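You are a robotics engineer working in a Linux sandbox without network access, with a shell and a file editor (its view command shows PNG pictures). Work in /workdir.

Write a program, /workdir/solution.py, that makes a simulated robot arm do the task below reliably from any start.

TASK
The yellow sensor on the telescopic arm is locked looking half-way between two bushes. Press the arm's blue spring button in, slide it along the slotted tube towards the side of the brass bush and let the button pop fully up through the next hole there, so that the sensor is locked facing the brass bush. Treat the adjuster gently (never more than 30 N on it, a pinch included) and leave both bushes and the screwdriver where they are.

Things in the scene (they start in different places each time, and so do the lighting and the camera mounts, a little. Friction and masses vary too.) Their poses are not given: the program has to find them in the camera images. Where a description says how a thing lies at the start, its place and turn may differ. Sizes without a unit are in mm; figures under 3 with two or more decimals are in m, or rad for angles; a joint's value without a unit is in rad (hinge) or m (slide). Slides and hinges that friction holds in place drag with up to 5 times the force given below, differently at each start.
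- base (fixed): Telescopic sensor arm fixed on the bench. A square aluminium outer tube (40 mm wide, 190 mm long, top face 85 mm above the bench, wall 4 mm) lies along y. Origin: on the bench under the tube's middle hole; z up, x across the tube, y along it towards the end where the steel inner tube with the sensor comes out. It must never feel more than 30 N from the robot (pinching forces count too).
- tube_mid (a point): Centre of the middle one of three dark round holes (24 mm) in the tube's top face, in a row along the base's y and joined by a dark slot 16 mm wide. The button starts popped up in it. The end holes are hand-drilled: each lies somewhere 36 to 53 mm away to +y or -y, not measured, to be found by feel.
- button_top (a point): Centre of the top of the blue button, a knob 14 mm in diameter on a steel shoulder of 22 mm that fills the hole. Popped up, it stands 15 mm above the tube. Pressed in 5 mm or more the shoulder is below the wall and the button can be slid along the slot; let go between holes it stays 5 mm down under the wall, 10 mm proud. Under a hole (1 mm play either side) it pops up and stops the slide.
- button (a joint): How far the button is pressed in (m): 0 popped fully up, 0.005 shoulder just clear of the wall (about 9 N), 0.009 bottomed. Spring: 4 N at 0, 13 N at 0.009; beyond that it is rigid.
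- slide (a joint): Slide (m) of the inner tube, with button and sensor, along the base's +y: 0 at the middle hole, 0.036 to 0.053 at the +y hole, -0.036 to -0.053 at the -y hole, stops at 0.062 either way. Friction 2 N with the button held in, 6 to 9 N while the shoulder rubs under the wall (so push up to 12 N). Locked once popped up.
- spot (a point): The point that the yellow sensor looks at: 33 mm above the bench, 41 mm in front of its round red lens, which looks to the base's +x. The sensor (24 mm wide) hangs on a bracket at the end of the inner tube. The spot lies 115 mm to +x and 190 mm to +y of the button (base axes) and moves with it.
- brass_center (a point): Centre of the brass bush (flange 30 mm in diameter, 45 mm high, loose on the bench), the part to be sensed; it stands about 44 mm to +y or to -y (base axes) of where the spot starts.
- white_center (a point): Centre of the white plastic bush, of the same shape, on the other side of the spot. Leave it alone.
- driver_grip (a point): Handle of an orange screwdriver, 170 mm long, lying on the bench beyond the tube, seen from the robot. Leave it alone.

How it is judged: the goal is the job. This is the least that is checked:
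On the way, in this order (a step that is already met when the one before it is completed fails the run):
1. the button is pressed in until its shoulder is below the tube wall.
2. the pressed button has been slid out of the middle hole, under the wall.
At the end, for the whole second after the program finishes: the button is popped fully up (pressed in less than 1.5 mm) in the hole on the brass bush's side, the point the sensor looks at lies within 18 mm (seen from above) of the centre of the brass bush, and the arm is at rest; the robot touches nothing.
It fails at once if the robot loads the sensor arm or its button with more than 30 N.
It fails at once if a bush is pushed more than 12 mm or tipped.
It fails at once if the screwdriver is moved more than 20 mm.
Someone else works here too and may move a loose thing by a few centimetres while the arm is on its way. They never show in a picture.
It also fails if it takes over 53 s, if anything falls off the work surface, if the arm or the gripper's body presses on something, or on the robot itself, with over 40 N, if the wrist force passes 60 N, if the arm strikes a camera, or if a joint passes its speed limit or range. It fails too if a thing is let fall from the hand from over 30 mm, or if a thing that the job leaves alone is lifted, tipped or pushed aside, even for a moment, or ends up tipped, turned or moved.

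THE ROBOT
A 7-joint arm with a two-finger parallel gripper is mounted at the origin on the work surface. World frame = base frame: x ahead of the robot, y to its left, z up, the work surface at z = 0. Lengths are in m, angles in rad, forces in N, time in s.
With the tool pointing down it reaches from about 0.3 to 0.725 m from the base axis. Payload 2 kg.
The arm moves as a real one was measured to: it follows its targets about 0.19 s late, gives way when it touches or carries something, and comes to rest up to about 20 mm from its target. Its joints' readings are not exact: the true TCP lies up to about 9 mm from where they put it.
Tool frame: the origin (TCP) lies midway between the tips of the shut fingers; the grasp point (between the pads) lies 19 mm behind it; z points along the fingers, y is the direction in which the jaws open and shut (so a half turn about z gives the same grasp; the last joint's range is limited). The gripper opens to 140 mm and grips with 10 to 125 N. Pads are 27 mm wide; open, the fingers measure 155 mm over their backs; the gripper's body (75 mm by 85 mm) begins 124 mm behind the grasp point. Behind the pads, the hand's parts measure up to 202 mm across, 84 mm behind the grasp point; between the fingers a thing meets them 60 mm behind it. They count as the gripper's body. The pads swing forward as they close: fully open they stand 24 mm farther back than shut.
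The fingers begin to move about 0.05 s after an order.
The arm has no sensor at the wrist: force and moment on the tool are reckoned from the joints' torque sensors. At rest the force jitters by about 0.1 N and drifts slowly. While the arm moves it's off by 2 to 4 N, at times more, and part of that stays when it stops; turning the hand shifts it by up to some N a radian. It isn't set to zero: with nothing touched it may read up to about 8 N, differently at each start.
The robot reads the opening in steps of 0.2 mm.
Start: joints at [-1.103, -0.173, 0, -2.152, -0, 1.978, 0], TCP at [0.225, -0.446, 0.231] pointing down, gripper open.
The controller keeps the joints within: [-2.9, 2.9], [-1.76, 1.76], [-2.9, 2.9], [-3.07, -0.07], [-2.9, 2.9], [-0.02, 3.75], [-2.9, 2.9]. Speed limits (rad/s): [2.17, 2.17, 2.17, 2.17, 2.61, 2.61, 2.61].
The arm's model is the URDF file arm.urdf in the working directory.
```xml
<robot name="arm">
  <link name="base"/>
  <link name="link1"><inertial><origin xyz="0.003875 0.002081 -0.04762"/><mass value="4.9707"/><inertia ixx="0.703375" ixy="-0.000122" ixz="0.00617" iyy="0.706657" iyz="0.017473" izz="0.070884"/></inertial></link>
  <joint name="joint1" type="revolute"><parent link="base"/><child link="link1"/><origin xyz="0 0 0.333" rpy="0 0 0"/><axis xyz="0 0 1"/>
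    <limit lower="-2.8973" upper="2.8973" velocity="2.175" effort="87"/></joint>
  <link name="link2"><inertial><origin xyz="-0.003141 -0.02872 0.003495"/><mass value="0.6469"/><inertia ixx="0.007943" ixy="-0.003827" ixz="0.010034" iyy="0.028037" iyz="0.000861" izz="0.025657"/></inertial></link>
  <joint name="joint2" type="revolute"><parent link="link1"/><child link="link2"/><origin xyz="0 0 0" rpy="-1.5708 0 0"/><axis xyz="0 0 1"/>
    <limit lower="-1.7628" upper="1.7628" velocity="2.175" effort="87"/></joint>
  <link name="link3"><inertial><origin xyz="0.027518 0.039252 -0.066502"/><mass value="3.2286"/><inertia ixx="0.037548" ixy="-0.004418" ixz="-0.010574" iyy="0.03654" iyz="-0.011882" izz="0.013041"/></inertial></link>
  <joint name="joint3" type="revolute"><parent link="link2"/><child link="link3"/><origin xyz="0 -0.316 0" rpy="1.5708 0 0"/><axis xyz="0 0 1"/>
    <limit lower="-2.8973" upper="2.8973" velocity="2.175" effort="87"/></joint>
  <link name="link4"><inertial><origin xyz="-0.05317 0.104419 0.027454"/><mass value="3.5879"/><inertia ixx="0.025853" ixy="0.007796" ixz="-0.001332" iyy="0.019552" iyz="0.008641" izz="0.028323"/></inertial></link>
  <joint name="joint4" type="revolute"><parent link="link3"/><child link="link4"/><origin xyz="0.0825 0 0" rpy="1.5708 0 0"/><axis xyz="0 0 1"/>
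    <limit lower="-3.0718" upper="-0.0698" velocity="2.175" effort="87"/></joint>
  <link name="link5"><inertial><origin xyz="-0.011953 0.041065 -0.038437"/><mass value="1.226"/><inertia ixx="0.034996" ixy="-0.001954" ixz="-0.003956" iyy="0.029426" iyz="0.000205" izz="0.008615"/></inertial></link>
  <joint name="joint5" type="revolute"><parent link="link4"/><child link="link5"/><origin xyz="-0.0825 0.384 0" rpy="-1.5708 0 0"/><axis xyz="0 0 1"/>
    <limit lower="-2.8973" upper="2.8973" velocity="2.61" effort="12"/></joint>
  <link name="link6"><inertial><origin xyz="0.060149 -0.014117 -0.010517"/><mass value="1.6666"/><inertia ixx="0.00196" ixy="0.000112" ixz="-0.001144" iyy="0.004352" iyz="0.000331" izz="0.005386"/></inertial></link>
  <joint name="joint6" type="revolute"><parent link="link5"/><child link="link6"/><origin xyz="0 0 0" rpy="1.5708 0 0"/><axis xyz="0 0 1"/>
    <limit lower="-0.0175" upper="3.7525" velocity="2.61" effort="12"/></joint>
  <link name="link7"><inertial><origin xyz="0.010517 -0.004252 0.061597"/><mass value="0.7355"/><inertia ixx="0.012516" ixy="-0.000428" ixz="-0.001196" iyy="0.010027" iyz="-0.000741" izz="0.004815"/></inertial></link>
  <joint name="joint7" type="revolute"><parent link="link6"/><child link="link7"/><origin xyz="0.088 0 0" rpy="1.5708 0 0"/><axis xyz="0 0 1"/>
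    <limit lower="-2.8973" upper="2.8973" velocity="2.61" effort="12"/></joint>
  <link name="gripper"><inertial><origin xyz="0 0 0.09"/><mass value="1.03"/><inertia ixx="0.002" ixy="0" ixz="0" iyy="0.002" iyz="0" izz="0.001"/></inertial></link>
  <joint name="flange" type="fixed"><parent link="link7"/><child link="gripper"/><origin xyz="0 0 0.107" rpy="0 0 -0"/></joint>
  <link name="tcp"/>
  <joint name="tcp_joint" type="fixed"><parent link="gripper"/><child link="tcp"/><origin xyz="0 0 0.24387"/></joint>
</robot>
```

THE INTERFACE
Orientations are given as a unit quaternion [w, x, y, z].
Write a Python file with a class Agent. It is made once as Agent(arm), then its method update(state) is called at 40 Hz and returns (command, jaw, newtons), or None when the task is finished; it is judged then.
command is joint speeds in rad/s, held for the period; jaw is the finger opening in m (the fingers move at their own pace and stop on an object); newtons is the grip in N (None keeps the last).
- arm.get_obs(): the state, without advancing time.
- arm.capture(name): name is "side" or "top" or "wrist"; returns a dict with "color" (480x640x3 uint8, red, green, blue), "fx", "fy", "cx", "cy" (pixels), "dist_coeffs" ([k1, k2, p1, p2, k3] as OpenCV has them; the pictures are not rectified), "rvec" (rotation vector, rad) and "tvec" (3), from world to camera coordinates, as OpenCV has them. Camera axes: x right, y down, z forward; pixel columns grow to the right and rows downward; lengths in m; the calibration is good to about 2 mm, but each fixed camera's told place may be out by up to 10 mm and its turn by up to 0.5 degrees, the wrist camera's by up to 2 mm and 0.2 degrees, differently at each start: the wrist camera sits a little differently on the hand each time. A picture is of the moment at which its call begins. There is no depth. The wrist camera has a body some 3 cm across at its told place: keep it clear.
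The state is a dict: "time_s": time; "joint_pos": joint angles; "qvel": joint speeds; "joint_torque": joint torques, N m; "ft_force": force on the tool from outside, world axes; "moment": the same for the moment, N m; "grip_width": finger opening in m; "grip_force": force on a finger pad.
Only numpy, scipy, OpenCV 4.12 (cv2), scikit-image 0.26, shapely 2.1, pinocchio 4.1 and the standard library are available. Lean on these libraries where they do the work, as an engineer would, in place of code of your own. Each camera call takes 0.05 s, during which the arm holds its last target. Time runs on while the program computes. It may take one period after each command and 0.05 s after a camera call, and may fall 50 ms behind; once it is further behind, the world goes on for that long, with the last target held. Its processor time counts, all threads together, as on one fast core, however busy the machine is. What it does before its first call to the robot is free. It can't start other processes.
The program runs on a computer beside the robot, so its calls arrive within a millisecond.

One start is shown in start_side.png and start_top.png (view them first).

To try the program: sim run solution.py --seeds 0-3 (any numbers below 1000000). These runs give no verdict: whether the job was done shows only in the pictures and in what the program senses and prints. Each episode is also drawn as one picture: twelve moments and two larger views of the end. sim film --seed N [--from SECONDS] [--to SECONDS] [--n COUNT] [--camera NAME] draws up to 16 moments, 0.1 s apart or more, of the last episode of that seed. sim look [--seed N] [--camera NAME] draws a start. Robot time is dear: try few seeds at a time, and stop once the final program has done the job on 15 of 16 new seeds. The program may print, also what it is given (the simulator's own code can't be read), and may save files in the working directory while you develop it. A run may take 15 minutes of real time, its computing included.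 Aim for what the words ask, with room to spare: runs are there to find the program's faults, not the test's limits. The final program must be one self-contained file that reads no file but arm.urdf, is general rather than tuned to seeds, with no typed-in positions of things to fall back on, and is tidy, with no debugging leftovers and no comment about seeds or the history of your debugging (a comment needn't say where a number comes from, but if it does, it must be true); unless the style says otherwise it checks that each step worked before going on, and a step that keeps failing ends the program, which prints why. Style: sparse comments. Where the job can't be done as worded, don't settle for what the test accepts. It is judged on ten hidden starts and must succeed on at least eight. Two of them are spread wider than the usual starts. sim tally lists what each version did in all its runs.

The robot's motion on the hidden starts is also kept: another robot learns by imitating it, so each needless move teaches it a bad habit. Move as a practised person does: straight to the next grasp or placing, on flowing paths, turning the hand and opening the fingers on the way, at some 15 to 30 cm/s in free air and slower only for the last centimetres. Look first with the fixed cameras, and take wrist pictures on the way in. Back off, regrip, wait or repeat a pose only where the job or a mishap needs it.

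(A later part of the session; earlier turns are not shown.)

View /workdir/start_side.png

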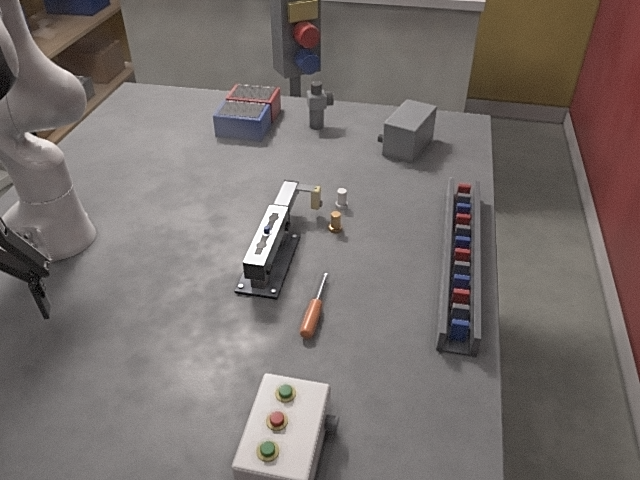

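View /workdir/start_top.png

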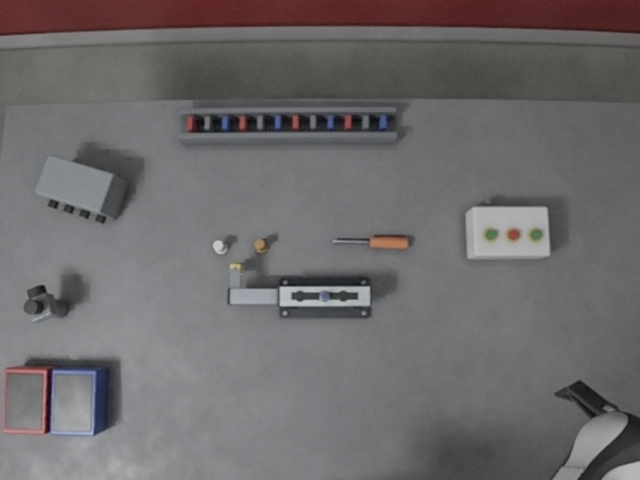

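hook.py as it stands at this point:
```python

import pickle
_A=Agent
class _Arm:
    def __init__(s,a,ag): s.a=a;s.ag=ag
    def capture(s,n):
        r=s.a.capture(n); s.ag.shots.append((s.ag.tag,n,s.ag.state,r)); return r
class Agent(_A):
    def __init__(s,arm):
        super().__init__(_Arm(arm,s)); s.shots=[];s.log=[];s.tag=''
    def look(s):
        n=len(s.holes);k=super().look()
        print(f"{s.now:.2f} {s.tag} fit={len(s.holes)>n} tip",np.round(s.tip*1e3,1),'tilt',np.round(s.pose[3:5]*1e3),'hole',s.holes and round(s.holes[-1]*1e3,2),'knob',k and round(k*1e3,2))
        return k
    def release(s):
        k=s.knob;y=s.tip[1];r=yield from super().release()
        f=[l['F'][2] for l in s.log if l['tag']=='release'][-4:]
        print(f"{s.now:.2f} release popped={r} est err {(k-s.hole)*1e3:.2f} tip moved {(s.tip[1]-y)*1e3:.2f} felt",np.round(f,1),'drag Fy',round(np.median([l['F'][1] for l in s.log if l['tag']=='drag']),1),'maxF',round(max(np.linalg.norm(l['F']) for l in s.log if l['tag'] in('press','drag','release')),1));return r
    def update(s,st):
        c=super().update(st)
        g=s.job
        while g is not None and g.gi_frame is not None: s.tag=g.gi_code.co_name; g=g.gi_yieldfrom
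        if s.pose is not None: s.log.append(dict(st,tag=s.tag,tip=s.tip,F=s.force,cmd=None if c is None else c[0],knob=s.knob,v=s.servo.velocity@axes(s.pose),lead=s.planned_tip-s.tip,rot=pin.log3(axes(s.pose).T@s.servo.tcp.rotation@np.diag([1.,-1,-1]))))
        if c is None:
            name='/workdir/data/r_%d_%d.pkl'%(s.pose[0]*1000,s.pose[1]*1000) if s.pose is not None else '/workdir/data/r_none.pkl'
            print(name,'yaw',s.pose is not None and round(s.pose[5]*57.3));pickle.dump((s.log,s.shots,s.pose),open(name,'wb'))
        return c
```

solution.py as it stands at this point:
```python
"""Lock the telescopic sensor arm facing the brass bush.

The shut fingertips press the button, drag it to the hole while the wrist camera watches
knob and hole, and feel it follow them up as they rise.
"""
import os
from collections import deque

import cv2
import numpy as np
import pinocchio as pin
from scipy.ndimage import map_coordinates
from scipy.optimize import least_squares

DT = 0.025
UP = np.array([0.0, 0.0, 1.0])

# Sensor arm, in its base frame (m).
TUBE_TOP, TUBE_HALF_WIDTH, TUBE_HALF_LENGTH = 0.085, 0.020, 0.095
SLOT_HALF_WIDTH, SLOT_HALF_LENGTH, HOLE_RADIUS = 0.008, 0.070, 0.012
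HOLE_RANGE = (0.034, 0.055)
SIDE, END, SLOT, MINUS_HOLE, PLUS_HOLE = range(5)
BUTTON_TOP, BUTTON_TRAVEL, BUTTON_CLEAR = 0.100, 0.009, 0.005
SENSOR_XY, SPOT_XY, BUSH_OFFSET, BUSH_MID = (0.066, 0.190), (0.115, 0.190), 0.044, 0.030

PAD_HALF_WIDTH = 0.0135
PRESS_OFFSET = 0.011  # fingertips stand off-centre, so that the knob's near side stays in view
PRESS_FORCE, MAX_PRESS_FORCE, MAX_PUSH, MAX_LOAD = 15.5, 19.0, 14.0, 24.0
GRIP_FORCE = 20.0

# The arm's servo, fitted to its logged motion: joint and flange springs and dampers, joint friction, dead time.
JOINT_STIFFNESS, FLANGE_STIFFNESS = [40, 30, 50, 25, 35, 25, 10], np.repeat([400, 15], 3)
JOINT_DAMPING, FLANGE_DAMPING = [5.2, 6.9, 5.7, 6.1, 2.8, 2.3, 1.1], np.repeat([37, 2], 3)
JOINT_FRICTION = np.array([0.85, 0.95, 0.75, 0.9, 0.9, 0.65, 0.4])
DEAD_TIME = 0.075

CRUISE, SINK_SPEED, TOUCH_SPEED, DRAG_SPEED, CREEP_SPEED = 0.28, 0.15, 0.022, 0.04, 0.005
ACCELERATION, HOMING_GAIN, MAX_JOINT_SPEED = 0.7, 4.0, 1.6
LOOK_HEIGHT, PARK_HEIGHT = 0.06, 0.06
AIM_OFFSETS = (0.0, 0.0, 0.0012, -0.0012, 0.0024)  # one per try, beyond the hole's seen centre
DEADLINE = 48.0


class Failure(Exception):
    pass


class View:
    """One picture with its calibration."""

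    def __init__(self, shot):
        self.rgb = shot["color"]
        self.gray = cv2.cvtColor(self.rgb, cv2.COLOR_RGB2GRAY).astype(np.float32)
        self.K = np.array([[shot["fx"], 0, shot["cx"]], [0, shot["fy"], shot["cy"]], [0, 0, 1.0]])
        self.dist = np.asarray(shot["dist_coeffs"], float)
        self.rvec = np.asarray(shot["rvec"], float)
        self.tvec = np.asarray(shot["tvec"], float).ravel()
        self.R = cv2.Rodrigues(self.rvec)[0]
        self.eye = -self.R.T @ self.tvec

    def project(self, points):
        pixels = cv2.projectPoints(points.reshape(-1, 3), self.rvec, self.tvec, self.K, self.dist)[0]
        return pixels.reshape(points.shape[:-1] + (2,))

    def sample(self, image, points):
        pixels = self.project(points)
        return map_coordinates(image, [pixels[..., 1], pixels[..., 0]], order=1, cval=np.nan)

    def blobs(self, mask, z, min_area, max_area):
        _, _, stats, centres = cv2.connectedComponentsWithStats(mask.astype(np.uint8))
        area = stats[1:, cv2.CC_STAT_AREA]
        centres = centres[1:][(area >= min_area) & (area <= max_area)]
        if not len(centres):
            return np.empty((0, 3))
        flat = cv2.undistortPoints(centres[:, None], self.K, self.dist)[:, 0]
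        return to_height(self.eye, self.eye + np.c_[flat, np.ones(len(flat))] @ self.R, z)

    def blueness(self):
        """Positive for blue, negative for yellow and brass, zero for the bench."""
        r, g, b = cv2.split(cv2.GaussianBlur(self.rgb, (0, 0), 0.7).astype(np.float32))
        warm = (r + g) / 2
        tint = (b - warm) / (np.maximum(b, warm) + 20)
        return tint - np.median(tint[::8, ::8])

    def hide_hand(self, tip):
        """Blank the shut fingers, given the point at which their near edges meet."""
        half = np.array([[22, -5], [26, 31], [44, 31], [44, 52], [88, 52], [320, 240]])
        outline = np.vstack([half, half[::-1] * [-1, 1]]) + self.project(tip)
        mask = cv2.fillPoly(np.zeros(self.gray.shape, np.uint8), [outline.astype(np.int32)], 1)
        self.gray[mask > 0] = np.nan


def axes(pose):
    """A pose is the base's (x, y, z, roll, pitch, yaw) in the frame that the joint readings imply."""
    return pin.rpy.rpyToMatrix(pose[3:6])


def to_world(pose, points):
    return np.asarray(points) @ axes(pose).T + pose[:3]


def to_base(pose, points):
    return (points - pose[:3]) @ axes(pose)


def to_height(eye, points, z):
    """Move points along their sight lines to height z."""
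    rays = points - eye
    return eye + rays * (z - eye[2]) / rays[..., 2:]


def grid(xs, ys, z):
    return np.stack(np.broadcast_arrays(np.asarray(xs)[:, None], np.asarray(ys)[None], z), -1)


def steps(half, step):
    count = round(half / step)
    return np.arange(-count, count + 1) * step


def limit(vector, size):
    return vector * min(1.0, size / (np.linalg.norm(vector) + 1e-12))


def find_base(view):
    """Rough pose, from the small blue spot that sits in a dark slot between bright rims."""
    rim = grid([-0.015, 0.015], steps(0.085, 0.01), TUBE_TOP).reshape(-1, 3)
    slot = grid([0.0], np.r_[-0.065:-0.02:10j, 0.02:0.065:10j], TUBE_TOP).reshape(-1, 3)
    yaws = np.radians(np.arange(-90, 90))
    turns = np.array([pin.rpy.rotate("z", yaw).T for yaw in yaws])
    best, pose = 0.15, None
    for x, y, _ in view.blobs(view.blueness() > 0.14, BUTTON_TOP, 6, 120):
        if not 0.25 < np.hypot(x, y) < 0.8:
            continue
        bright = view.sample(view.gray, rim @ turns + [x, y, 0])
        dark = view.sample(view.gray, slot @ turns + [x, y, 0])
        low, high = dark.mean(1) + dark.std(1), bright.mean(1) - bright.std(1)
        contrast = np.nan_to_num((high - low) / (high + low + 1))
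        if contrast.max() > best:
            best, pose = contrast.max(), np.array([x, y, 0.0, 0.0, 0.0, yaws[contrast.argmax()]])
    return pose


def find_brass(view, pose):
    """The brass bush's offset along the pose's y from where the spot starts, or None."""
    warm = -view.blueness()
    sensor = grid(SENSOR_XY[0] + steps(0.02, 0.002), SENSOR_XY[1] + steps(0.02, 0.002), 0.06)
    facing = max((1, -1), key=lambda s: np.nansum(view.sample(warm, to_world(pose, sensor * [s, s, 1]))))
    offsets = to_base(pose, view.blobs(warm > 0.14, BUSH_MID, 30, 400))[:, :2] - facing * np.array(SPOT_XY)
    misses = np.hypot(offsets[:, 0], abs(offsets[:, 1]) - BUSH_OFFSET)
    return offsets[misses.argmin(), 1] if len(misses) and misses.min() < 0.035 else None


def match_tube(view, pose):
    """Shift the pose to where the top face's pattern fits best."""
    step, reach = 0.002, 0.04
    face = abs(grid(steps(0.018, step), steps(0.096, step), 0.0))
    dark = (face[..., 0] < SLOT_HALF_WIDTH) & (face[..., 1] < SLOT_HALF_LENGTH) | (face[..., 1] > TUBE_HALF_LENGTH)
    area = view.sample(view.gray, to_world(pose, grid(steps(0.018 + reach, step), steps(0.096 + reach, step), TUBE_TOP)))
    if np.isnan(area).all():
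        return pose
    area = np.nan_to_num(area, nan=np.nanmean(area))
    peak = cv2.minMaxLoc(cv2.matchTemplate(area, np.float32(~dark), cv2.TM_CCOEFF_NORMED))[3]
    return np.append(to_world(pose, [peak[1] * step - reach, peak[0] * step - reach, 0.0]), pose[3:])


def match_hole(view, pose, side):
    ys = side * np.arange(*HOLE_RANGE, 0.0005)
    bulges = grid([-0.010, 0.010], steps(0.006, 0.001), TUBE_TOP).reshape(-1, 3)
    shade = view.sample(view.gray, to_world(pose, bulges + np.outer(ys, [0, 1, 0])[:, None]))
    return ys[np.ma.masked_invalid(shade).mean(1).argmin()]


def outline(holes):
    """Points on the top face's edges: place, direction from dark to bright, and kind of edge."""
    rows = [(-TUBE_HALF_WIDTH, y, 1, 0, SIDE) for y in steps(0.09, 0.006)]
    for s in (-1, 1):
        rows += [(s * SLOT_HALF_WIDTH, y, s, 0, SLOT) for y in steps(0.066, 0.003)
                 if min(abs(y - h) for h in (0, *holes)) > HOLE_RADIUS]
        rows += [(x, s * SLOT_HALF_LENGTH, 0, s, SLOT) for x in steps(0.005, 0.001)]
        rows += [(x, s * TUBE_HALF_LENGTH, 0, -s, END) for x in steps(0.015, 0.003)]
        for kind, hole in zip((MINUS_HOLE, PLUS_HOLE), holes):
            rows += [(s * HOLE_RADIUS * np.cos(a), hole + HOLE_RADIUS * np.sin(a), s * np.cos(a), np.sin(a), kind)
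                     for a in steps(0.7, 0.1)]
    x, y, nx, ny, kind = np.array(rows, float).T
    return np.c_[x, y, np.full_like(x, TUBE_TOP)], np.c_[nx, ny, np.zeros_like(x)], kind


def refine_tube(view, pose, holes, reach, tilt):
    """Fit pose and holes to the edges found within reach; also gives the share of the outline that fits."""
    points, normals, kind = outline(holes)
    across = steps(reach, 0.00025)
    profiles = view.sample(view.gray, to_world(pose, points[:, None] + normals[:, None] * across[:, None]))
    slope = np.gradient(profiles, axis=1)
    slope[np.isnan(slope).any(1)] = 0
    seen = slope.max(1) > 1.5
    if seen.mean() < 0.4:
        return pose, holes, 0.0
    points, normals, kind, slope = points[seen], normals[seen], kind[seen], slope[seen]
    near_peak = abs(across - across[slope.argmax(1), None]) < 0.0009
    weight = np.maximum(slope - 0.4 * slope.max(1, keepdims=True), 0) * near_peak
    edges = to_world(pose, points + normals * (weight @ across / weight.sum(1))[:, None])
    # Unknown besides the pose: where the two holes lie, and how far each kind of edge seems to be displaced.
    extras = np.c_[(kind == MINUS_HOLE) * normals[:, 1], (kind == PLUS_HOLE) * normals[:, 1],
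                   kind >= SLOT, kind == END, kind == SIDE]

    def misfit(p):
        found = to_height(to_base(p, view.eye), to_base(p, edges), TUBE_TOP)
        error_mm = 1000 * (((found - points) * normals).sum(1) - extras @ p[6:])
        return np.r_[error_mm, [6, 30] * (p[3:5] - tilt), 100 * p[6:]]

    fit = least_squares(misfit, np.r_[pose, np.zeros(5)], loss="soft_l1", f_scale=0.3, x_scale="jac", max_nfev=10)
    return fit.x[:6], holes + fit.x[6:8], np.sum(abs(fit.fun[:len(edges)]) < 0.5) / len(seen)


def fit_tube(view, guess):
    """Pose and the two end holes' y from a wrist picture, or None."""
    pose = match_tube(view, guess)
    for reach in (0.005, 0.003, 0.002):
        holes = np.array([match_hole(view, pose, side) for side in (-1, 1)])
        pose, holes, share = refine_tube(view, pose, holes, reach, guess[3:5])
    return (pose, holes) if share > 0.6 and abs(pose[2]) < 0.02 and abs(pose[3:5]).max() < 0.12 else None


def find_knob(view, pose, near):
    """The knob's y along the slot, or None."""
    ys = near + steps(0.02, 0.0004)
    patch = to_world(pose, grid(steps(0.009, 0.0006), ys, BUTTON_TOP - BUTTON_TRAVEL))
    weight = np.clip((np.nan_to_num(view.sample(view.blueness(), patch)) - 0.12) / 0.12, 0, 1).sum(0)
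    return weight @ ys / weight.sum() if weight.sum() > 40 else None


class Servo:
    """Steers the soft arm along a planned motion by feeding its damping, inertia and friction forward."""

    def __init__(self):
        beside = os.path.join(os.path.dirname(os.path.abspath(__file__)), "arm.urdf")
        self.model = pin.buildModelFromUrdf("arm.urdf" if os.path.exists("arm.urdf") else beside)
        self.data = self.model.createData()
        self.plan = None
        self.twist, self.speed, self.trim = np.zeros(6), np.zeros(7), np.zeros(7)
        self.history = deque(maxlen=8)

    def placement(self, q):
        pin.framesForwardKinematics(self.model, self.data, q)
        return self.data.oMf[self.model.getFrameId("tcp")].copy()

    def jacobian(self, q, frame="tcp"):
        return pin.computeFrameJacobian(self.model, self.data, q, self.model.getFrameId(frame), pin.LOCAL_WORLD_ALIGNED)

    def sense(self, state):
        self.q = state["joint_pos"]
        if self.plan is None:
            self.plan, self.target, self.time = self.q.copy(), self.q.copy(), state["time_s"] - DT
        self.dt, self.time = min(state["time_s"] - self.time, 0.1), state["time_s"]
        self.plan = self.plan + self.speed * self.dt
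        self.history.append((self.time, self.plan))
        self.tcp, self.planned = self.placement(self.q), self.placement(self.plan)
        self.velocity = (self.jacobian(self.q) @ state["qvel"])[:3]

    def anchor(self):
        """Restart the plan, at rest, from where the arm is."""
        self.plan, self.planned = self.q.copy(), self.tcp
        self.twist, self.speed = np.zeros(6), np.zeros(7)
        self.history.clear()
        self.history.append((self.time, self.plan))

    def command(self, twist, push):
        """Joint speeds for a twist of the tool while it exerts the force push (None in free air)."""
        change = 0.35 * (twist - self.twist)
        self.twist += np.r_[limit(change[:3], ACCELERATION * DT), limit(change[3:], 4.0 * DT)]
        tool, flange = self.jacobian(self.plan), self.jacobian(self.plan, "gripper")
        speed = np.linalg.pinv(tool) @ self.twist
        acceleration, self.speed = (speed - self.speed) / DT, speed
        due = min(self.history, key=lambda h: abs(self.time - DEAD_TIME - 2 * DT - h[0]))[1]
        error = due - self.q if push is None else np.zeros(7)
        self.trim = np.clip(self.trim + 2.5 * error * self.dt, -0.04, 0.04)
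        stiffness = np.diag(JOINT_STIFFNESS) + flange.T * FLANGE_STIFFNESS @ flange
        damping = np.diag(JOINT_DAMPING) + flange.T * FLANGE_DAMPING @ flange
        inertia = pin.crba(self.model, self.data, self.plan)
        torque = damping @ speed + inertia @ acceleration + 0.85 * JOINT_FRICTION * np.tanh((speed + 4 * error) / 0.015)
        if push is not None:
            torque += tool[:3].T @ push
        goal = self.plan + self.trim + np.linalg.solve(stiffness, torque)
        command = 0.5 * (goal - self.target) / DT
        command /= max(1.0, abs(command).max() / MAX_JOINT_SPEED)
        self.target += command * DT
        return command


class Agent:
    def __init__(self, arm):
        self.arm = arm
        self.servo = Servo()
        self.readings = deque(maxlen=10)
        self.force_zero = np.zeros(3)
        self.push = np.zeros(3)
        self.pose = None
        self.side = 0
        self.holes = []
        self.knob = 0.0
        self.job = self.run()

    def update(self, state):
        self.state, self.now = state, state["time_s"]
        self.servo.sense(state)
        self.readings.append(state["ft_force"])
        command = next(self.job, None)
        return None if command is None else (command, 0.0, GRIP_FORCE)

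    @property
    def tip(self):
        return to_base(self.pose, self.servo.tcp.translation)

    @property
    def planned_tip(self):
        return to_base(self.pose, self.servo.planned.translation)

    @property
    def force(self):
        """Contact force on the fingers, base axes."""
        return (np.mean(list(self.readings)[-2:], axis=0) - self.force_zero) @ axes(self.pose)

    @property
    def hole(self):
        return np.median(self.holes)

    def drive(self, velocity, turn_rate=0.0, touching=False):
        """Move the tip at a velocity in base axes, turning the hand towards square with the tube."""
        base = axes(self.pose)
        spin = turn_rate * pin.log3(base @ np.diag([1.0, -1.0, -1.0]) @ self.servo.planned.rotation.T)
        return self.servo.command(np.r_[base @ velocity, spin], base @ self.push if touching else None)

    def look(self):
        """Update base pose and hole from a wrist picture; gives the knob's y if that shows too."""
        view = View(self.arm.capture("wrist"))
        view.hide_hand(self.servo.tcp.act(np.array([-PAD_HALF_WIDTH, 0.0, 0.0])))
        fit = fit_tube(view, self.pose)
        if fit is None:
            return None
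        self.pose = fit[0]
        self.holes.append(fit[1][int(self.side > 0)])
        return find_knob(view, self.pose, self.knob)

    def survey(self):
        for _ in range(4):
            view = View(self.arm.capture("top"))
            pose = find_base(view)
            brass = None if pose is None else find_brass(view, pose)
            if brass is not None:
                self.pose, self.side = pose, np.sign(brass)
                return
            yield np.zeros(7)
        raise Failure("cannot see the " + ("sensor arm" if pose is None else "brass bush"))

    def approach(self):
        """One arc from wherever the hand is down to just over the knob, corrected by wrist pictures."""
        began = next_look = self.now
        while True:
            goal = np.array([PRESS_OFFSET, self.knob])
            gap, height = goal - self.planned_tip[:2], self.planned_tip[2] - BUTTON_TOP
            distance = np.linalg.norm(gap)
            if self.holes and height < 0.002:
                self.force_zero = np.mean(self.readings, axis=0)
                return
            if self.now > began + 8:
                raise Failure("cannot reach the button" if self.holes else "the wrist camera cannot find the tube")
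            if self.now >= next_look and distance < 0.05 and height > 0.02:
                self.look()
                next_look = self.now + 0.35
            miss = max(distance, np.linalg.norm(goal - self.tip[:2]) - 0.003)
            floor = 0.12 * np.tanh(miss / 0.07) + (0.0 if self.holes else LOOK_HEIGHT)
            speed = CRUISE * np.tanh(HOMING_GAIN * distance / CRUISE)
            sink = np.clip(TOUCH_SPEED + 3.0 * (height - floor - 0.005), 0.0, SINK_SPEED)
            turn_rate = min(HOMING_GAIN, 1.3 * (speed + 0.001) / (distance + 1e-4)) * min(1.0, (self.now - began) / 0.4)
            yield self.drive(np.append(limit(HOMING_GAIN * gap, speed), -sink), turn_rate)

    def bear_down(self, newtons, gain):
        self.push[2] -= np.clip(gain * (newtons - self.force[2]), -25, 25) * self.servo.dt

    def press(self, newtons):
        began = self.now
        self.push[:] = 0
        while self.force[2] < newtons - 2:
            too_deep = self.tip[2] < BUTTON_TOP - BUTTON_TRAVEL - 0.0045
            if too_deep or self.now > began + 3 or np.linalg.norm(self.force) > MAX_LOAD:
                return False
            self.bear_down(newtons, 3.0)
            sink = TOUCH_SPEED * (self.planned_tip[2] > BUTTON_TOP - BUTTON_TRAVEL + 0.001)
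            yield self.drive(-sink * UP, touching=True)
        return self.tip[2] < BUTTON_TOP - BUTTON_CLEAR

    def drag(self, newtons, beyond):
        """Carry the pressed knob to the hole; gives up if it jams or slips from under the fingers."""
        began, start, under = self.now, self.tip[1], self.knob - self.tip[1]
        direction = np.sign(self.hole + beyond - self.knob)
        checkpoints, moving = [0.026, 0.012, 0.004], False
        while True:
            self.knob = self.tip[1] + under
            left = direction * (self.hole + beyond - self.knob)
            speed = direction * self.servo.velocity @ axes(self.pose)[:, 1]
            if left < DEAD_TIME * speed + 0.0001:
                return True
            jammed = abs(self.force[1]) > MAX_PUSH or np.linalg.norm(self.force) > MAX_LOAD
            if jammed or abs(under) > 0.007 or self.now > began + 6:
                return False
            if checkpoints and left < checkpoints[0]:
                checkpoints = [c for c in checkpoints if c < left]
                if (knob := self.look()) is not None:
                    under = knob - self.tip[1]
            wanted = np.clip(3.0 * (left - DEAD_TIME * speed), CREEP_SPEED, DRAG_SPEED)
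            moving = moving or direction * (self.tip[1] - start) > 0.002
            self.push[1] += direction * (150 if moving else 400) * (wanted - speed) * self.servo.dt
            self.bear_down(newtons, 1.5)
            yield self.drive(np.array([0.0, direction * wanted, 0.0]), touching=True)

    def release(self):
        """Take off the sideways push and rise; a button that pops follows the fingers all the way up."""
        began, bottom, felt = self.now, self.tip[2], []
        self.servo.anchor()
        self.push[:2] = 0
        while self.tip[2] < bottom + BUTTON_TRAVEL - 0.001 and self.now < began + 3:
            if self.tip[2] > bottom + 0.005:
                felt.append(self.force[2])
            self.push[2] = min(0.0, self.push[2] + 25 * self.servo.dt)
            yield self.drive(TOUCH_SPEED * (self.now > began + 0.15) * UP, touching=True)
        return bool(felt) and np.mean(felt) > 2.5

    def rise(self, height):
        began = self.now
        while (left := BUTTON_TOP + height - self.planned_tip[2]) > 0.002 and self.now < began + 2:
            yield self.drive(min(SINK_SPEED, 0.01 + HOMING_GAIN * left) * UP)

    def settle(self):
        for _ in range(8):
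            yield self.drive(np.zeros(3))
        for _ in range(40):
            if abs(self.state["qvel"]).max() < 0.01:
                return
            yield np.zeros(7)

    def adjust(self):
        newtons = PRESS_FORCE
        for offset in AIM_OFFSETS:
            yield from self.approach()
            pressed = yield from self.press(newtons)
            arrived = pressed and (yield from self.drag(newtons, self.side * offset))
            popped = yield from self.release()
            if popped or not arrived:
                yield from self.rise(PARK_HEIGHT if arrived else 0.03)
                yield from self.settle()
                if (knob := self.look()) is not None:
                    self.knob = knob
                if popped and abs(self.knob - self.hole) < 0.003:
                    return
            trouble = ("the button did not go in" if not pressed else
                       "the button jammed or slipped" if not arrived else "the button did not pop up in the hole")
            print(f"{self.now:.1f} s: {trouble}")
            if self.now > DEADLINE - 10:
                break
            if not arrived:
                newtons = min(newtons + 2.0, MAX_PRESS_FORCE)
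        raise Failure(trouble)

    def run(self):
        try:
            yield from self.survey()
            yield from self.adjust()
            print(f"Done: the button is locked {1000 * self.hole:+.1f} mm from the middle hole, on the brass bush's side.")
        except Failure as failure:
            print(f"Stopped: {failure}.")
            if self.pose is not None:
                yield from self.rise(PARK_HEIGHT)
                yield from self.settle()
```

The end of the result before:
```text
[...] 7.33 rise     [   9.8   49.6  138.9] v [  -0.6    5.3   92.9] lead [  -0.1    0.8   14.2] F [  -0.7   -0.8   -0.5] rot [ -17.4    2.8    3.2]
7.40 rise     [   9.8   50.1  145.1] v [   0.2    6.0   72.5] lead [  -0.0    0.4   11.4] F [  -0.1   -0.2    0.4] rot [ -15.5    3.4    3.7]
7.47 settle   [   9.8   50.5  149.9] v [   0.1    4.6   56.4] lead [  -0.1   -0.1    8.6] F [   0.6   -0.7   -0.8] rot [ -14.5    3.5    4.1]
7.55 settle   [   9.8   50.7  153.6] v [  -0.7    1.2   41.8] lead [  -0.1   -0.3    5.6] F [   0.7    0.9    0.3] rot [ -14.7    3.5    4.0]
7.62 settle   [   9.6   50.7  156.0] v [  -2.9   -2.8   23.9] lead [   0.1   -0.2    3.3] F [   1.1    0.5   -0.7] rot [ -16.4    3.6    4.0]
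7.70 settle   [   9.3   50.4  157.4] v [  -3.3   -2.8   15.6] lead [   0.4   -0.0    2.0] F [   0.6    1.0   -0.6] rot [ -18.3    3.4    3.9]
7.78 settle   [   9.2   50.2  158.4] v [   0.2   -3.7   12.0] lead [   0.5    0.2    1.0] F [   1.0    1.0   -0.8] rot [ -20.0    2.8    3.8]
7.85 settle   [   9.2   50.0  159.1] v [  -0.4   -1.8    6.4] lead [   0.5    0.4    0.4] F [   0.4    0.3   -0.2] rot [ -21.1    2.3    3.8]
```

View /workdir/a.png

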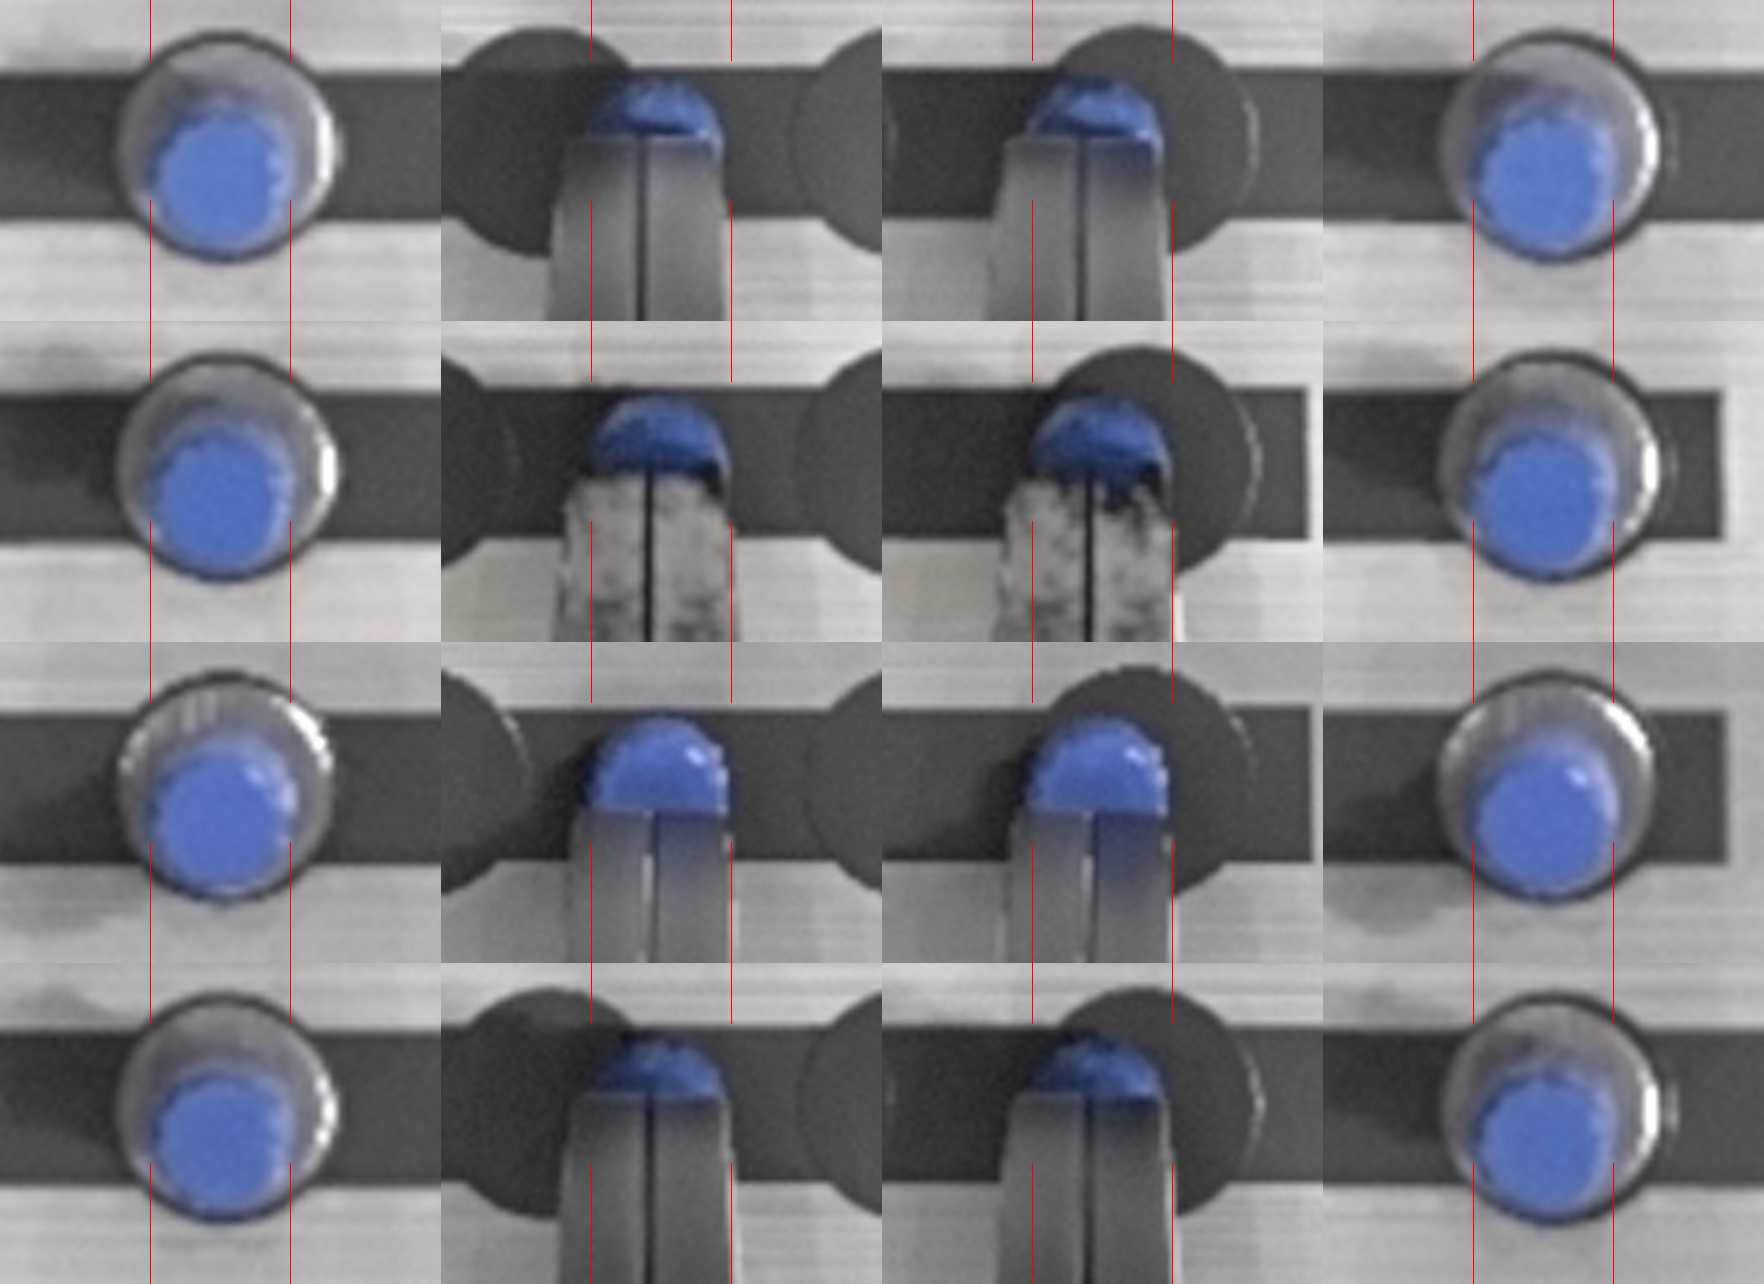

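```bash
cd /workdir; export OMP_NUM_THREADS=1 OPENBLAS_NUM_THREADS=1; cat > ed.py <<'E'
s=open('solution.py').read()
def rep(a,b):
    global s
    assert s.count(a)>=1,a
    s=s.replace(a,b)
rep('np.tanh((speed + 4 * error) / 0.015)','np.tanh((speed + 1.5 * error) / 0.005)')
rep('0.04, 0.005\n','0.045, 0.007\n')
rep('[0.026, 0.012, 0.004]','[0.028, 0.013]')
rep('self.push[:2] = 0\n','self.push[1] *= 0.4\n')
open('solution.py','w').write(s)
E
python3 ed.py; python3 off.py 12; cat solution.py hook.py > dev.py; sim run dev.py --seeds 1,4,5,6,7 | grep -v approach
```

```text
0 f0= 2.3 ok=True T=7.8 touch [  11.0    0.6] times [   3.8    4.4    6.0    6.6] stop -0.31 pop 0.41 peak 19.3 
1 f0= 8.3 ok=True T=7.2 touch [  10.0    0.7] times [   3.2    3.8    5.4    6.0] stop -0.58 pop 0.07 peak 18.6 
2 f0= 7.4 ok=True T=7.6 touch [  10.2    0.4] times [   3.5    4.2    5.8    6.3] stop -0.31 pop 0.24 peak 19.3 
3 f0= 6.7 ok=True T=7.2 touch [   9.4   -0.1] times [   3.3    4.0    5.6    6.2] stop -0.46 pop 0.13 peak 17.6 
4 f0= 8.3 ok=True T=7.8 touch [   9.7    0.3] times [   3.8    4.5    6.1    6.7] stop -0.32 pop 0.26 peak 19.1 
5 f0= 9.8 ok=True T=7.8 touch [  10.4   -0.0] times [   3.7    4.3    6.0    6.6] stop -0.63 pop -0.13 peak 19.5 
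6 f0= 9.8 ok=True T=7.0 touch [  10.9    0.2] times [   3.2    3.8    5.4    5.9] stop -0.42 pop 0.16 peak 18.9 
7 f0= 5.6 ok=True T=7.3 touch [  11.0    0.2] times [   3.5    4.1    5.5    6.1] stop -0.48 pop 0.28 peak 18.1 
8 f0= 3.6 ok=True T=7.0 touch [  10.5    0.1] times [   3.2    3.8    5.2    5.8] stop -0.44 pop 0.23 peak 18.4 
9 f0= 8.6 ok=True T=7.2 touch [   9.8   -0.8] times [   3.3    4.0    5.5    6.1] stop -0.46 pop 0.22 peak 19.4 
10 f0= 8.0 ok=True T=7.6 touch [  10.8    1.6] times [   3.7    4.4    6.0    6.5] stop -0.62 pop 0.19 peak 18.5 
11 f0= 4.2 ok=True T=7.6 touch [  11.3    0.1] times [   3.7    4.3    5.9    6.4] stop -0.31 pop 0.30 peak 17.2 
seed 1: ran (8.92 s)
  peaks (forces smoothed over 0.04 s; joint_speed as a share of its limit): {'wrist_N': 16.97, 'joint_speed': 0.2}
  printed:
    4.88 drag fit=True tip [ 11.1 -11.4  91.6] tilt [-42. -15.] hole -36.95 knob -8.61
    5.15 drag fit=True tip [ 11.3 -27.   90.9] tilt [-44. -18.] hole -36.93 knob -24.17
    6.50 release popped=True est err 0.27 tip moved -0.54 felt [8.9 8.1 7.  5.9] drag Fy 5.6 maxF 18.7
    7.58 settle fit=True tip [ 12.  -36.8 158.5] tilt [-54. -22.] hole -36.79 knob -37.76
    Done: the button is locked -36.9 mm from the middle hole, on the brass bush's side.
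    /workdir/data/r_513_92.pkl yaw 27
seed 4: ran (8.42 s)
  peaks (forces smoothed over 0.04 s; joint_speed as a share of its limit): {'wrist_N': 18.82, 'joint_speed': 0.18}
  printed:
    4.53 drag fit=True tip [11.8  8.6 94.5] tilt [-28. -15.] hole 37.17 knob 10.34
    4.80 drag fit=True tip [11.7 22.9 94.7] tilt [-27. -19.] hole 37.28 knob 24.73
    5.97 release popped=True est err -0.54 tip moved 0.01 felt [8.5 7.8 6.4 5.1] drag Fy -2.5 maxF 21.3
    7.08 settle fit=True tip [ 11.5  37.6 160.1] tilt [-29. -23.] hole 37.15 knob 36.38
    Done: the button is locked +37.2 mm from the middle hole, on the brass bush's side.
    /workdir/data/r_544_15.pkl yaw 11
seed 5: ran (8.67 s)
  peaks (forces smoothed over 0.04 s; joint_speed as a share of its limit): {'wrist_N': 17.22, 'joint_speed': 0.24}
  printed:
    4.67 drag fit=True tip [ 11.9 -10.5  93.3] tilt [-23. -20.] hole -36.09 knob -6.88
    4.97 drag fit=True tip [ 12.  -27.6  92.7] tilt [-25. -20.] hole -36.15 knob -24.24
    6.25 release popped=True est err 0.41 tip moved -0.40 felt [8.2 7.7 6.7 6.1] drag Fy 4.7 maxF 19.5
    7.33 settle fit=True tip [ 11.4 -37.6 159.2] tilt [-39. -22.] hole -36.43 knob -37.29
    Done: the button is locked -36.2 mm from the middle hole, on the brass bush's side.
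    /workdir/data/r_542_57.pkl yaw -1
seed 6: ran (8.85 s)
  peaks (forces smoothed over 0.04 s; joint_speed as a share of its limit): {'wrist_N': 17.15, 'joint_speed': 0.17}
  printed:
    4.78 drag fit=True tip [11.4 22.1 91.1] tilt [-23. -16.] hole 50.2 knob 22.56
    5.15 drag fit=True tip [11.2 36.8 91.8] tilt [-26. -14.] hole 50.16 knob 37.31
    6.42 release popped=True est err -0.60 tip moved -0.12 felt [7.9 7.2 6.2 4.9] drag Fy -6.5 maxF 18.5
    7.50 settle fit=True tip [  9.7  51.4 158.6] tilt [-22. -16.] hole 50.1 knob 49.79
    Done: the button is locked +50.2 mm from the middle hole, on the brass bush's side.
    /workdir/data/r_511_1.pkl yaw -16
seed 7: ran (8.77 s)
  peaks (forces smoothed over 0.04 s; joint_speed as a share of its limit): {'wrist_N': 17.06, 'joint_speed': 0.21}
  printed:
    4.70 drag fit=True tip [ 12.1 -11.9  91.4] tilt [-30.  -8.] hole -37.84 knob -10.01
    5.00 drag fit=True tip [ 12.2 -27.3  90.8] tilt [-33. -12.] hole -37.91 knob -25.46
    6.35 release popped=True est err 0.36 tip moved -0.91 felt [8.5 8.3 7.9 7. ] drag Fy 2.4 maxF 20.0
    7.42 settle fit=True tip [ 11.  -37.2 158.6] tilt [-47. -16.] hole -38.12 knob -38.85
    Done: the button is locked -37.9 mm from the middle hole, on the brass bush's side.
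    /workdir/data/r_514_90.pkl yaw -1
seed 1 drawn, picture: /workdir/pics/film_21_1.png
seed 4 drawn, picture: /workdir/pics/film_21_4.png
seed 5 drawn, picture: /workdir/pics/film_21_5.png
seed 6 drawn, picture: /workdir/pics/film_21_6.png
seed 7 drawn, picture: /workdir/pics/film_21_7.png
5 run
```

```bash
cd /workdir; export OMP_NUM_THREADS=1 OPENBLAS_NUM_THREADS=1; cat > ed.py <<'E'
s=open('solution.py').read()
def rep(a,b):
    global s
    assert s.count(a)>=1,a
    s=s.replace(a,b)
def between(a,b,new):
    global s
    i=s.index(a);j=s.index(b,i) if b else len(s);s=s[:i]+new+s[j:]
rep('PRESS_OFFSET = 0.011','PRESS_OFFSET = 0.010')
rep('DEADLINE = 48.0','SPOT_TOLERANCE, LAST_TRY_TIME = 0.018, 30.0')
between('def find_brass','def match_tube','''def find_facing(view, pose):
    """+1 if the yellow sensor hangs where the pose says, -1 if the arm lies the other way round."""
    sensor = grid(SENSOR_XY[0] + steps(0.02, 0.002), SENSOR_XY[1] + steps(0.02, 0.002), 0.06)
    return min((1, -1), key=lambda s: np.nansum(view.sample(view.blueness, to_world(pose, sensor * [s, s, 1]))))


def find_brass(view, pose, facing):
    """The brass bush's (x, y) offset from where the spot starts, or None."""
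    blobs = view.blobs(view.blueness < -0.14, BUSH_MID + pose[2], 30, 3000)
    offsets = to_base(pose, blobs)[:, :2] - facing * np.array(SPOT_XY)
    misses = np.hypot(offsets[:, 0], abs(offsets[:, 1]) - BUSH_OFFSET)
    return offsets[misses.argmin()] if len(misses) and misses.min() < 0.035 else None


''')
rep('blueness()','blueness')
rep('    def blueness(self)','    @cached_property\n    def blueness(self)')
rep('import deque\n','import deque\nfrom functools import cached_property\n')
rep('view = View(self.arm.capture("wrist"))','view = self.view = View(self.arm.capture("wrist"))')
rep('''        self.pose = None
        self.side = 0
''','''        self.pose = self.view = None
        self.facing = self.side = 0
''')
between('            brass = None if','            yield np.zeros(7)','''            if pose is not None:
                self.facing = find_facing(view, pose)
                if (brass := find_brass(view, pose, self.facing)) is not None:
                    self.pose, self.side = pose, np.sign(brass[1])
                    return
''')
rep('began = next_look = self.now\n','began = next_look = self.now\n        checkpoints = [0.085, 0.025]\n')
rep('''            if self.now >= next_look and distance < 0.05 and height > 0.02:
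                self.look()
                next_look = self.now + 0.35
''','''            due = not self.holes or checkpoints and height < checkpoints[0]
            if due and distance < 0.05 and self.now >= next_look:
                self.look()
                checkpoints, next_look = [c for c in checkpoints if c < height], self.now + 0.25
''')
rep('np.mean(felt) > 2.5','np.mean(felt) > 3.5')
between('    def adjust',None,'''    def adjust(self):
        newtons, raised = PRESS_FORCE, True
        for offset in AIM_OFFSETS:
            if raised:
                yield from self.approach()
            pressed = yield from self.press(newtons)
            arrived = pressed and (yield from self.drag(newtons, self.side * offset))
            popped = yield from self.release()
            raised = popped or not arrived
            if raised:
                yield from self.rise(PARK_HEIGHT if arrived else 0.03)
                yield from self.settle()
            if (knob := self.look()) is not None:
                self.knob = knob
            if popped and abs(self.knob - self.hole) < 0.002:
                return
            trouble = ("the button did not go in" if not pressed else
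                       "the button jammed or slipped" if not arrived else "the button did not pop up in the hole")
            print(f"{self.now:.1f} s: {trouble}")
            if self.now > LAST_TRY_TIME:
                break
            if not arrived:
                newtons = min(newtons + 2.0, MAX_PRESS_FORCE)
        raise Failure(trouble)

    def report(self):
        print(f"The button is locked in the hole {1000 * self.hole:+.1f} mm from the middle one.")
        brass = find_brass(self.view, self.pose, self.facing)
        if brass is None:
            print("The brass bush does not show in the last picture, so the sensor's aim is unchecked.")
        else:
            miss = np.linalg.norm(brass - [0.0, self.hole])
            verdict = "on target" if miss < SPOT_TOLERANCE else "off target: the bush is not in line with the hole"
            print(f"The sensor looks {1000 * miss:.0f} mm from the brass bush's centre, {verdict}.")

    def run(self):
        try:
            yield from self.survey()
            yield from self.adjust()
            self.report()
        except Failure as failure:
            print(f"Stopped: {failure}.")
            if self.pose is not None:
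                yield from self.rise(PARK_HEIGHT)
                yield from self.settle()
''')
open('solution.py','w').write(s)
E
python3 ed.py; sed -i 's/^        def look(s):/        def report(s): pass\n        def look(s):/' off.py
echo bias; python3 off.py 6 None 0.0016;  echo slip; python3 off.py 6 9.5 0 0.55; python3 off.py 3 9.5 0 0.35
cat solution.py hook.py > dev.py; cat >> dev.py <<'E'
AIM_OFFSETS=(0.003,-0.003,0,0,0.0012)
E
sim run dev.py --seeds 8-9
```

```text
bias
0 f0= 2.3 ok=True T=11.8 touch [   9.9    0.4] times [   3.8    4.4    5.9   10.6] stop -1.88 pop -0.60 peak 20.9 6.7 s: the button did not pop up in the hole|8.6 s: the button did not pop up in the hole
1 f0= 8.3 ok=True T=19.0 touch [   9.0    0.8] times [   3.2    3.8    5.3    9.6] stop -2.19 pop -0.38 peak 21.8 6.3 s: the button did not pop up in the hole|8.0 s: the button did not pop up in the hole|10.5 s: the button jammed or slipped|14.5 s: the button did not pop up in the hole
2 f0= 7.4 ok=False T=17.9 touch [   9.1    0.3] times [   3.5    4.2    5.8   17.0] stop 1.32 pop nan peak 20.4 6.6 s: the button did not pop up in the hole|8.3 s: the button did not pop up in the hole|11.0 s: the button did not pop up in the hole|14.0 s: the button did not pop up in the hole|16.9 s: the button did not pop up in the hole|Stopped: the button did not pop up in the hole.
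3 f0= 6.7 ok=True T=18.0 touch [   8.4   -0.1] times [   3.3    4.0    5.5   16.9] stop -1.91 pop -0.11 peak 17.6 6.4 s: the button did not pop up in the hole|8.2 s: the button did not pop up in the hole|10.9 s: the button did not pop up in the hole|13.9 s: the button did not pop up in the hole
4 f0= 8.3 ok=False T=19.3 touch [   8.6    0.3] times [   3.7    4.5    6.1   18.3] stop 1.36 pop nan peak 19.2 6.9 s: the button did not pop up in the hole|8.9 s: the button did not pop up in the hole|11.5 s: the button did not pop up in the hole|15.0 s: the button did not pop up in the hole|18.2 s: the button did not pop up in the hole|Stopped: the button did not pop up in the hole.
5 f0= 9.8 ok=True T=19.5 touch [   9.2    0.0] times [   3.7    4.3    5.9   18.3] stop -2.04 pop -0.52 peak 22.4 6.8 s: the button did not pop up in the hole|8.4 s: the button did not pop up in the hole|11.5 s: the button did not pop up in the hole|14.7 s: the button did not pop up in the hole
slip
0 f0= 9.5 ok=False T=26.3 touch [  10.1    0.3] times [   3.7    4.3    5.1    6.0] stop -50.58 pop -50.58 peak 21.2 6.9 s: the button jammed or slipped|11.5 s: the button jammed or slipped|16.2 s: the button jammed or slipped|20.9 s: the button jammed or slipped|25.5 s: the button jammed or slipped|Stopped: the button jammed or slipped.
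1 f0= 9.5 ok=True T=24.1 touch [   8.6    1.2] times [   3.2    3.8    4.6    5.5] stop -41.61 pop -41.61 peak 22.6 6.5 s: the button jammed or slipped|11.1 s: the button jammed or slipped|16.2 s: the button jammed or slipped|19.9 s: the button did not pop up in the hole
2 f0= 9.5 ok=False T=21.5 touch [   9.4    0.3] times [   3.5    4.2    4.9    5.7] stop -43.35 pop -43.35 peak 21.5 6.6 s: the button jammed or slipped|10.9 s: the button jammed or slipped|15.1 s: the button jammed or slipped|18.6 s: the button did not pop up in the hole|20.7 s: the button did not go in|Stopped: the button did not go in.
3 f0= 9.5 ok=False T=23.5 touch [   9.7   -0.4] times [   3.3    3.9    4.7    5.5] stop -43.32 pop -43.32 peak 21.7 6.4 s: the button jammed or slipped|10.6 s: the button jammed or slipped|14.9 s: the button jammed or slipped|19.3 s: the button jammed or slipped|22.5 s: the button did not pop up in the hole|Stopped: the button did not pop up in the hole.
4 f0= 9.5 ok=False T=25.1 touch [   8.9   -0.3] times [   3.7    4.4    5.2    5.9] stop -43.32 pop -43.32 peak 23.0 7.0 s: the button jammed or slipped|11.4 s: the button jammed or slipped|16.0 s: the button jammed or slipped|20.3 s: the button jammed or slipped|24.1 s: the button did not pop up in the hole|Stopped: the button did not pop up in the hole.
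5 f0= 9.5 ok=False T=24.9 touch [   9.1    0.2] times [   3.6    4.3    5.1    5.9] stop -43.39 pop -43.39 peak 21.3 6.8 s: the button jammed or slipped|11.2 s: the button jammed or slipped|15.8 s: the button jammed or slipped|20.1 s: the button jammed or slipped|24.1 s: the button jammed or slipped|Stopped: the button jammed or slipped.
0 f0= 9.5 ok=False T=25.4 touch [  10.1    0.3] times [   3.7    4.3    5.1    5.9] stop -50.58 pop -50.58 peak 19.8 6.8 s: the button jammed or slipped|11.2 s: the button jammed or slipped|15.7 s: the button jammed or slipped|20.1 s: the button jammed or slipped|24.6 s: the button jammed or slipped|Stopped: the button jammed or slipped.
1 f0= 9.5 ok=False T=25.6 touch [   8.6    1.2] times [   3.2    3.8    4.5    5.4] stop -41.61 pop -41.61 peak 21.8 6.4 s: the button jammed or slipped|10.9 s: the button jammed or slipped|15.6 s: the button jammed or slipped|20.3 s: the button jammed or slipped|24.8 s: the button jammed or slipped|Stopped: the button jammed or slipped.
2 f0= 9.5 ok=False T=24.5 touch [   9.4    0.3] times [   3.5    4.2    4.8    5.6] stop -43.35 pop -43.35 peak 20.2 6.5 s: the button jammed or slipped|10.6 s: the button jammed or slipped|15.0 s: the button jammed or slipped|19.3 s: the button jammed or slipped|23.7 s: the button jammed or slipped|Stopped: the button jammed or slipped.
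seed 8: ran (14.27 s)
  peaks (forces smoothed over 0.04 s; joint_speed as a share of its limit): {'wrist_N': 23.03, 'joint_speed': 0.2}
  printed:
    1.90 approach fit=True tip [-39.5 -62.8 222.9] tilt [-31.  -2.] hole 37.29 knob 0.85
    2.35 approach fit=True tip [  4.2  -4.6 201.9] tilt [-42.  -7.] hole 37.17 knob -0.33
    2.80 approach fit=True tip [ 10.7  -0.3 137.8] tilt [-35.  -9.] hole 37.11 knob -0.39
    4.47 drag fit=True tip [ 9.5 11.1 92.7] tilt [-26. -10.] hole 37.18 knob 12.41
    4.80 drag fit=True tip [ 9.4 26.2 93. ] tilt [-26.  -8.] hole 37.15 knob 27.64
    6.40 release popped=False est err 2.58 tip moved 4.61 felt [-0.6 -0.  -0.2 -0.7] drag Fy -6.1 maxF 21.7
    6.40 release fit=True tip [  9.6  43.7 101.4] tilt [-29. -10.] hole 37.15 knob 39.5
    6.4 s: the button did not pop up in the hole
    7.12 press fit=True tip [ 5.3 41.9 93.4] tilt [-31. -10.] hole 37.06 knob None
    8.05 release popped=False est err 1.96 tip moved -0.83 felt [-0.2  0.1 -0.3 -0.7] drag Fy -6.1 maxF 25.4
    8.72 settle fit=True tip [  4.9  43.4 128.6] tilt [-31.  -9.] hole 37.14 knob 39.95
    8.7 s: the button jammed or slipped
    8.72 settle fit=True tip [  4.9  43.4 128.5] tilt [-31.  -9.] hole 37.16 knob 40.0
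    8.97 approach fit=True tip [  4.8  43.5 127.6] tilt [-31.  -9.] hole 37.01 knob 39.76
    10.15 press fit=True tip [ 9.  39.  93.5] tilt [-34.  -7.] hole 36.97 knob 39.72
    11.82 release popped=True est err 0.55 tip moved -0.69 felt [8.7 7.6 6.4 5.6] drag Fy -4.0 maxF 25.4
    12.93 settle fit=True tip [  8.8  40.5 159.3] tilt [-30.  -9.] hole 37.4 knob 37.48
    The button is locked in the hole +37.1 mm from the middle one.
    The sensor looks 9 mm from the brass bush's centre, on target.
    /workdir/data/r_445_0.pkl yaw 10
seed 9: ran (12.72 s)
  peaks (forces smoothed over 0.04 s; joint_speed as a share of its limit): {'wrist_N': 17.59, 'joint_speed': 0.21}
  printed:
    1.98 approach fit=True tip [-49.6 -20.5 223.8] tilt [-40.  -4.] hole -38.0 knob -0.24
    2.45 approach fit=True tip [ 14.8   2.8 200.6] tilt [-42.  -5.] hole -36.7 knob -0.49
    2.90 approach fit=True tip [1.320e+01 1.000e-01 1.379e+02] tilt [-34.  -6.] hole -36.62 knob -0.4
    4.42 drag fit=True tip [  9.  -13.6  92.2] tilt [-32.  -7.] hole -36.68 knob -12.16
    4.75 drag fit=True tip [  9.1 -28.8  91.6] tilt [-33.  -7.] hole -36.7 knob -27.35
    6.38 release popped=False est err -2.52 tip moved -3.38 felt [-0.6 -0.5 -0.3 -0.4] drag Fy 2.7 maxF 18.2
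    6.38 release fit=True tip [ 10.  -43.9  98.6] tilt [-38.  -5.] hole -36.84 knob -39.08
    6.4 s: the button did not pop up in the hole
    7.15 press fit=True tip [  6.7 -40.2  91.2] tilt [-31.  -5.] hole -36.64 knob None
    8.60 release popped=False est err 2.11 tip moved -0.20 felt [1.5 3.1 5.1 5.3] drag Fy 2.1 maxF 18.7
    8.60 release fit=True tip [  6.6 -35.4  99. ] tilt [-33.  -5.] hole -36.73 knob None
    8.6 s: the button did not pop up in the hole
    9.20 press fit=True tip [  6.1 -33.6  92.6] tilt [-32.  -6.] hole -36.63 knob None
    10.32 release popped=True est err 0.65 tip moved -1.19 felt [8.6 7.6 6.9 5.8] drag Fy 2.1 maxF 19.2
    11.38 settle fit=True tip [  6.9 -33.  159.3] tilt [-42.  -5.] hole -36.72 knob -37.66
    The button is locked in the hole -36.7 mm from the middle one.
    The sensor looks 20 mm from the brass bush's centre, off target: the bush is not in line with the hole.
    /workdir/data/r_580_-94.pkl yaw 27
seed 8 drawn, picture: /workdir/pics/film_23_8.png
seed 9 drawn, picture: /workdir/pics/film_23_9.png
2 run
```

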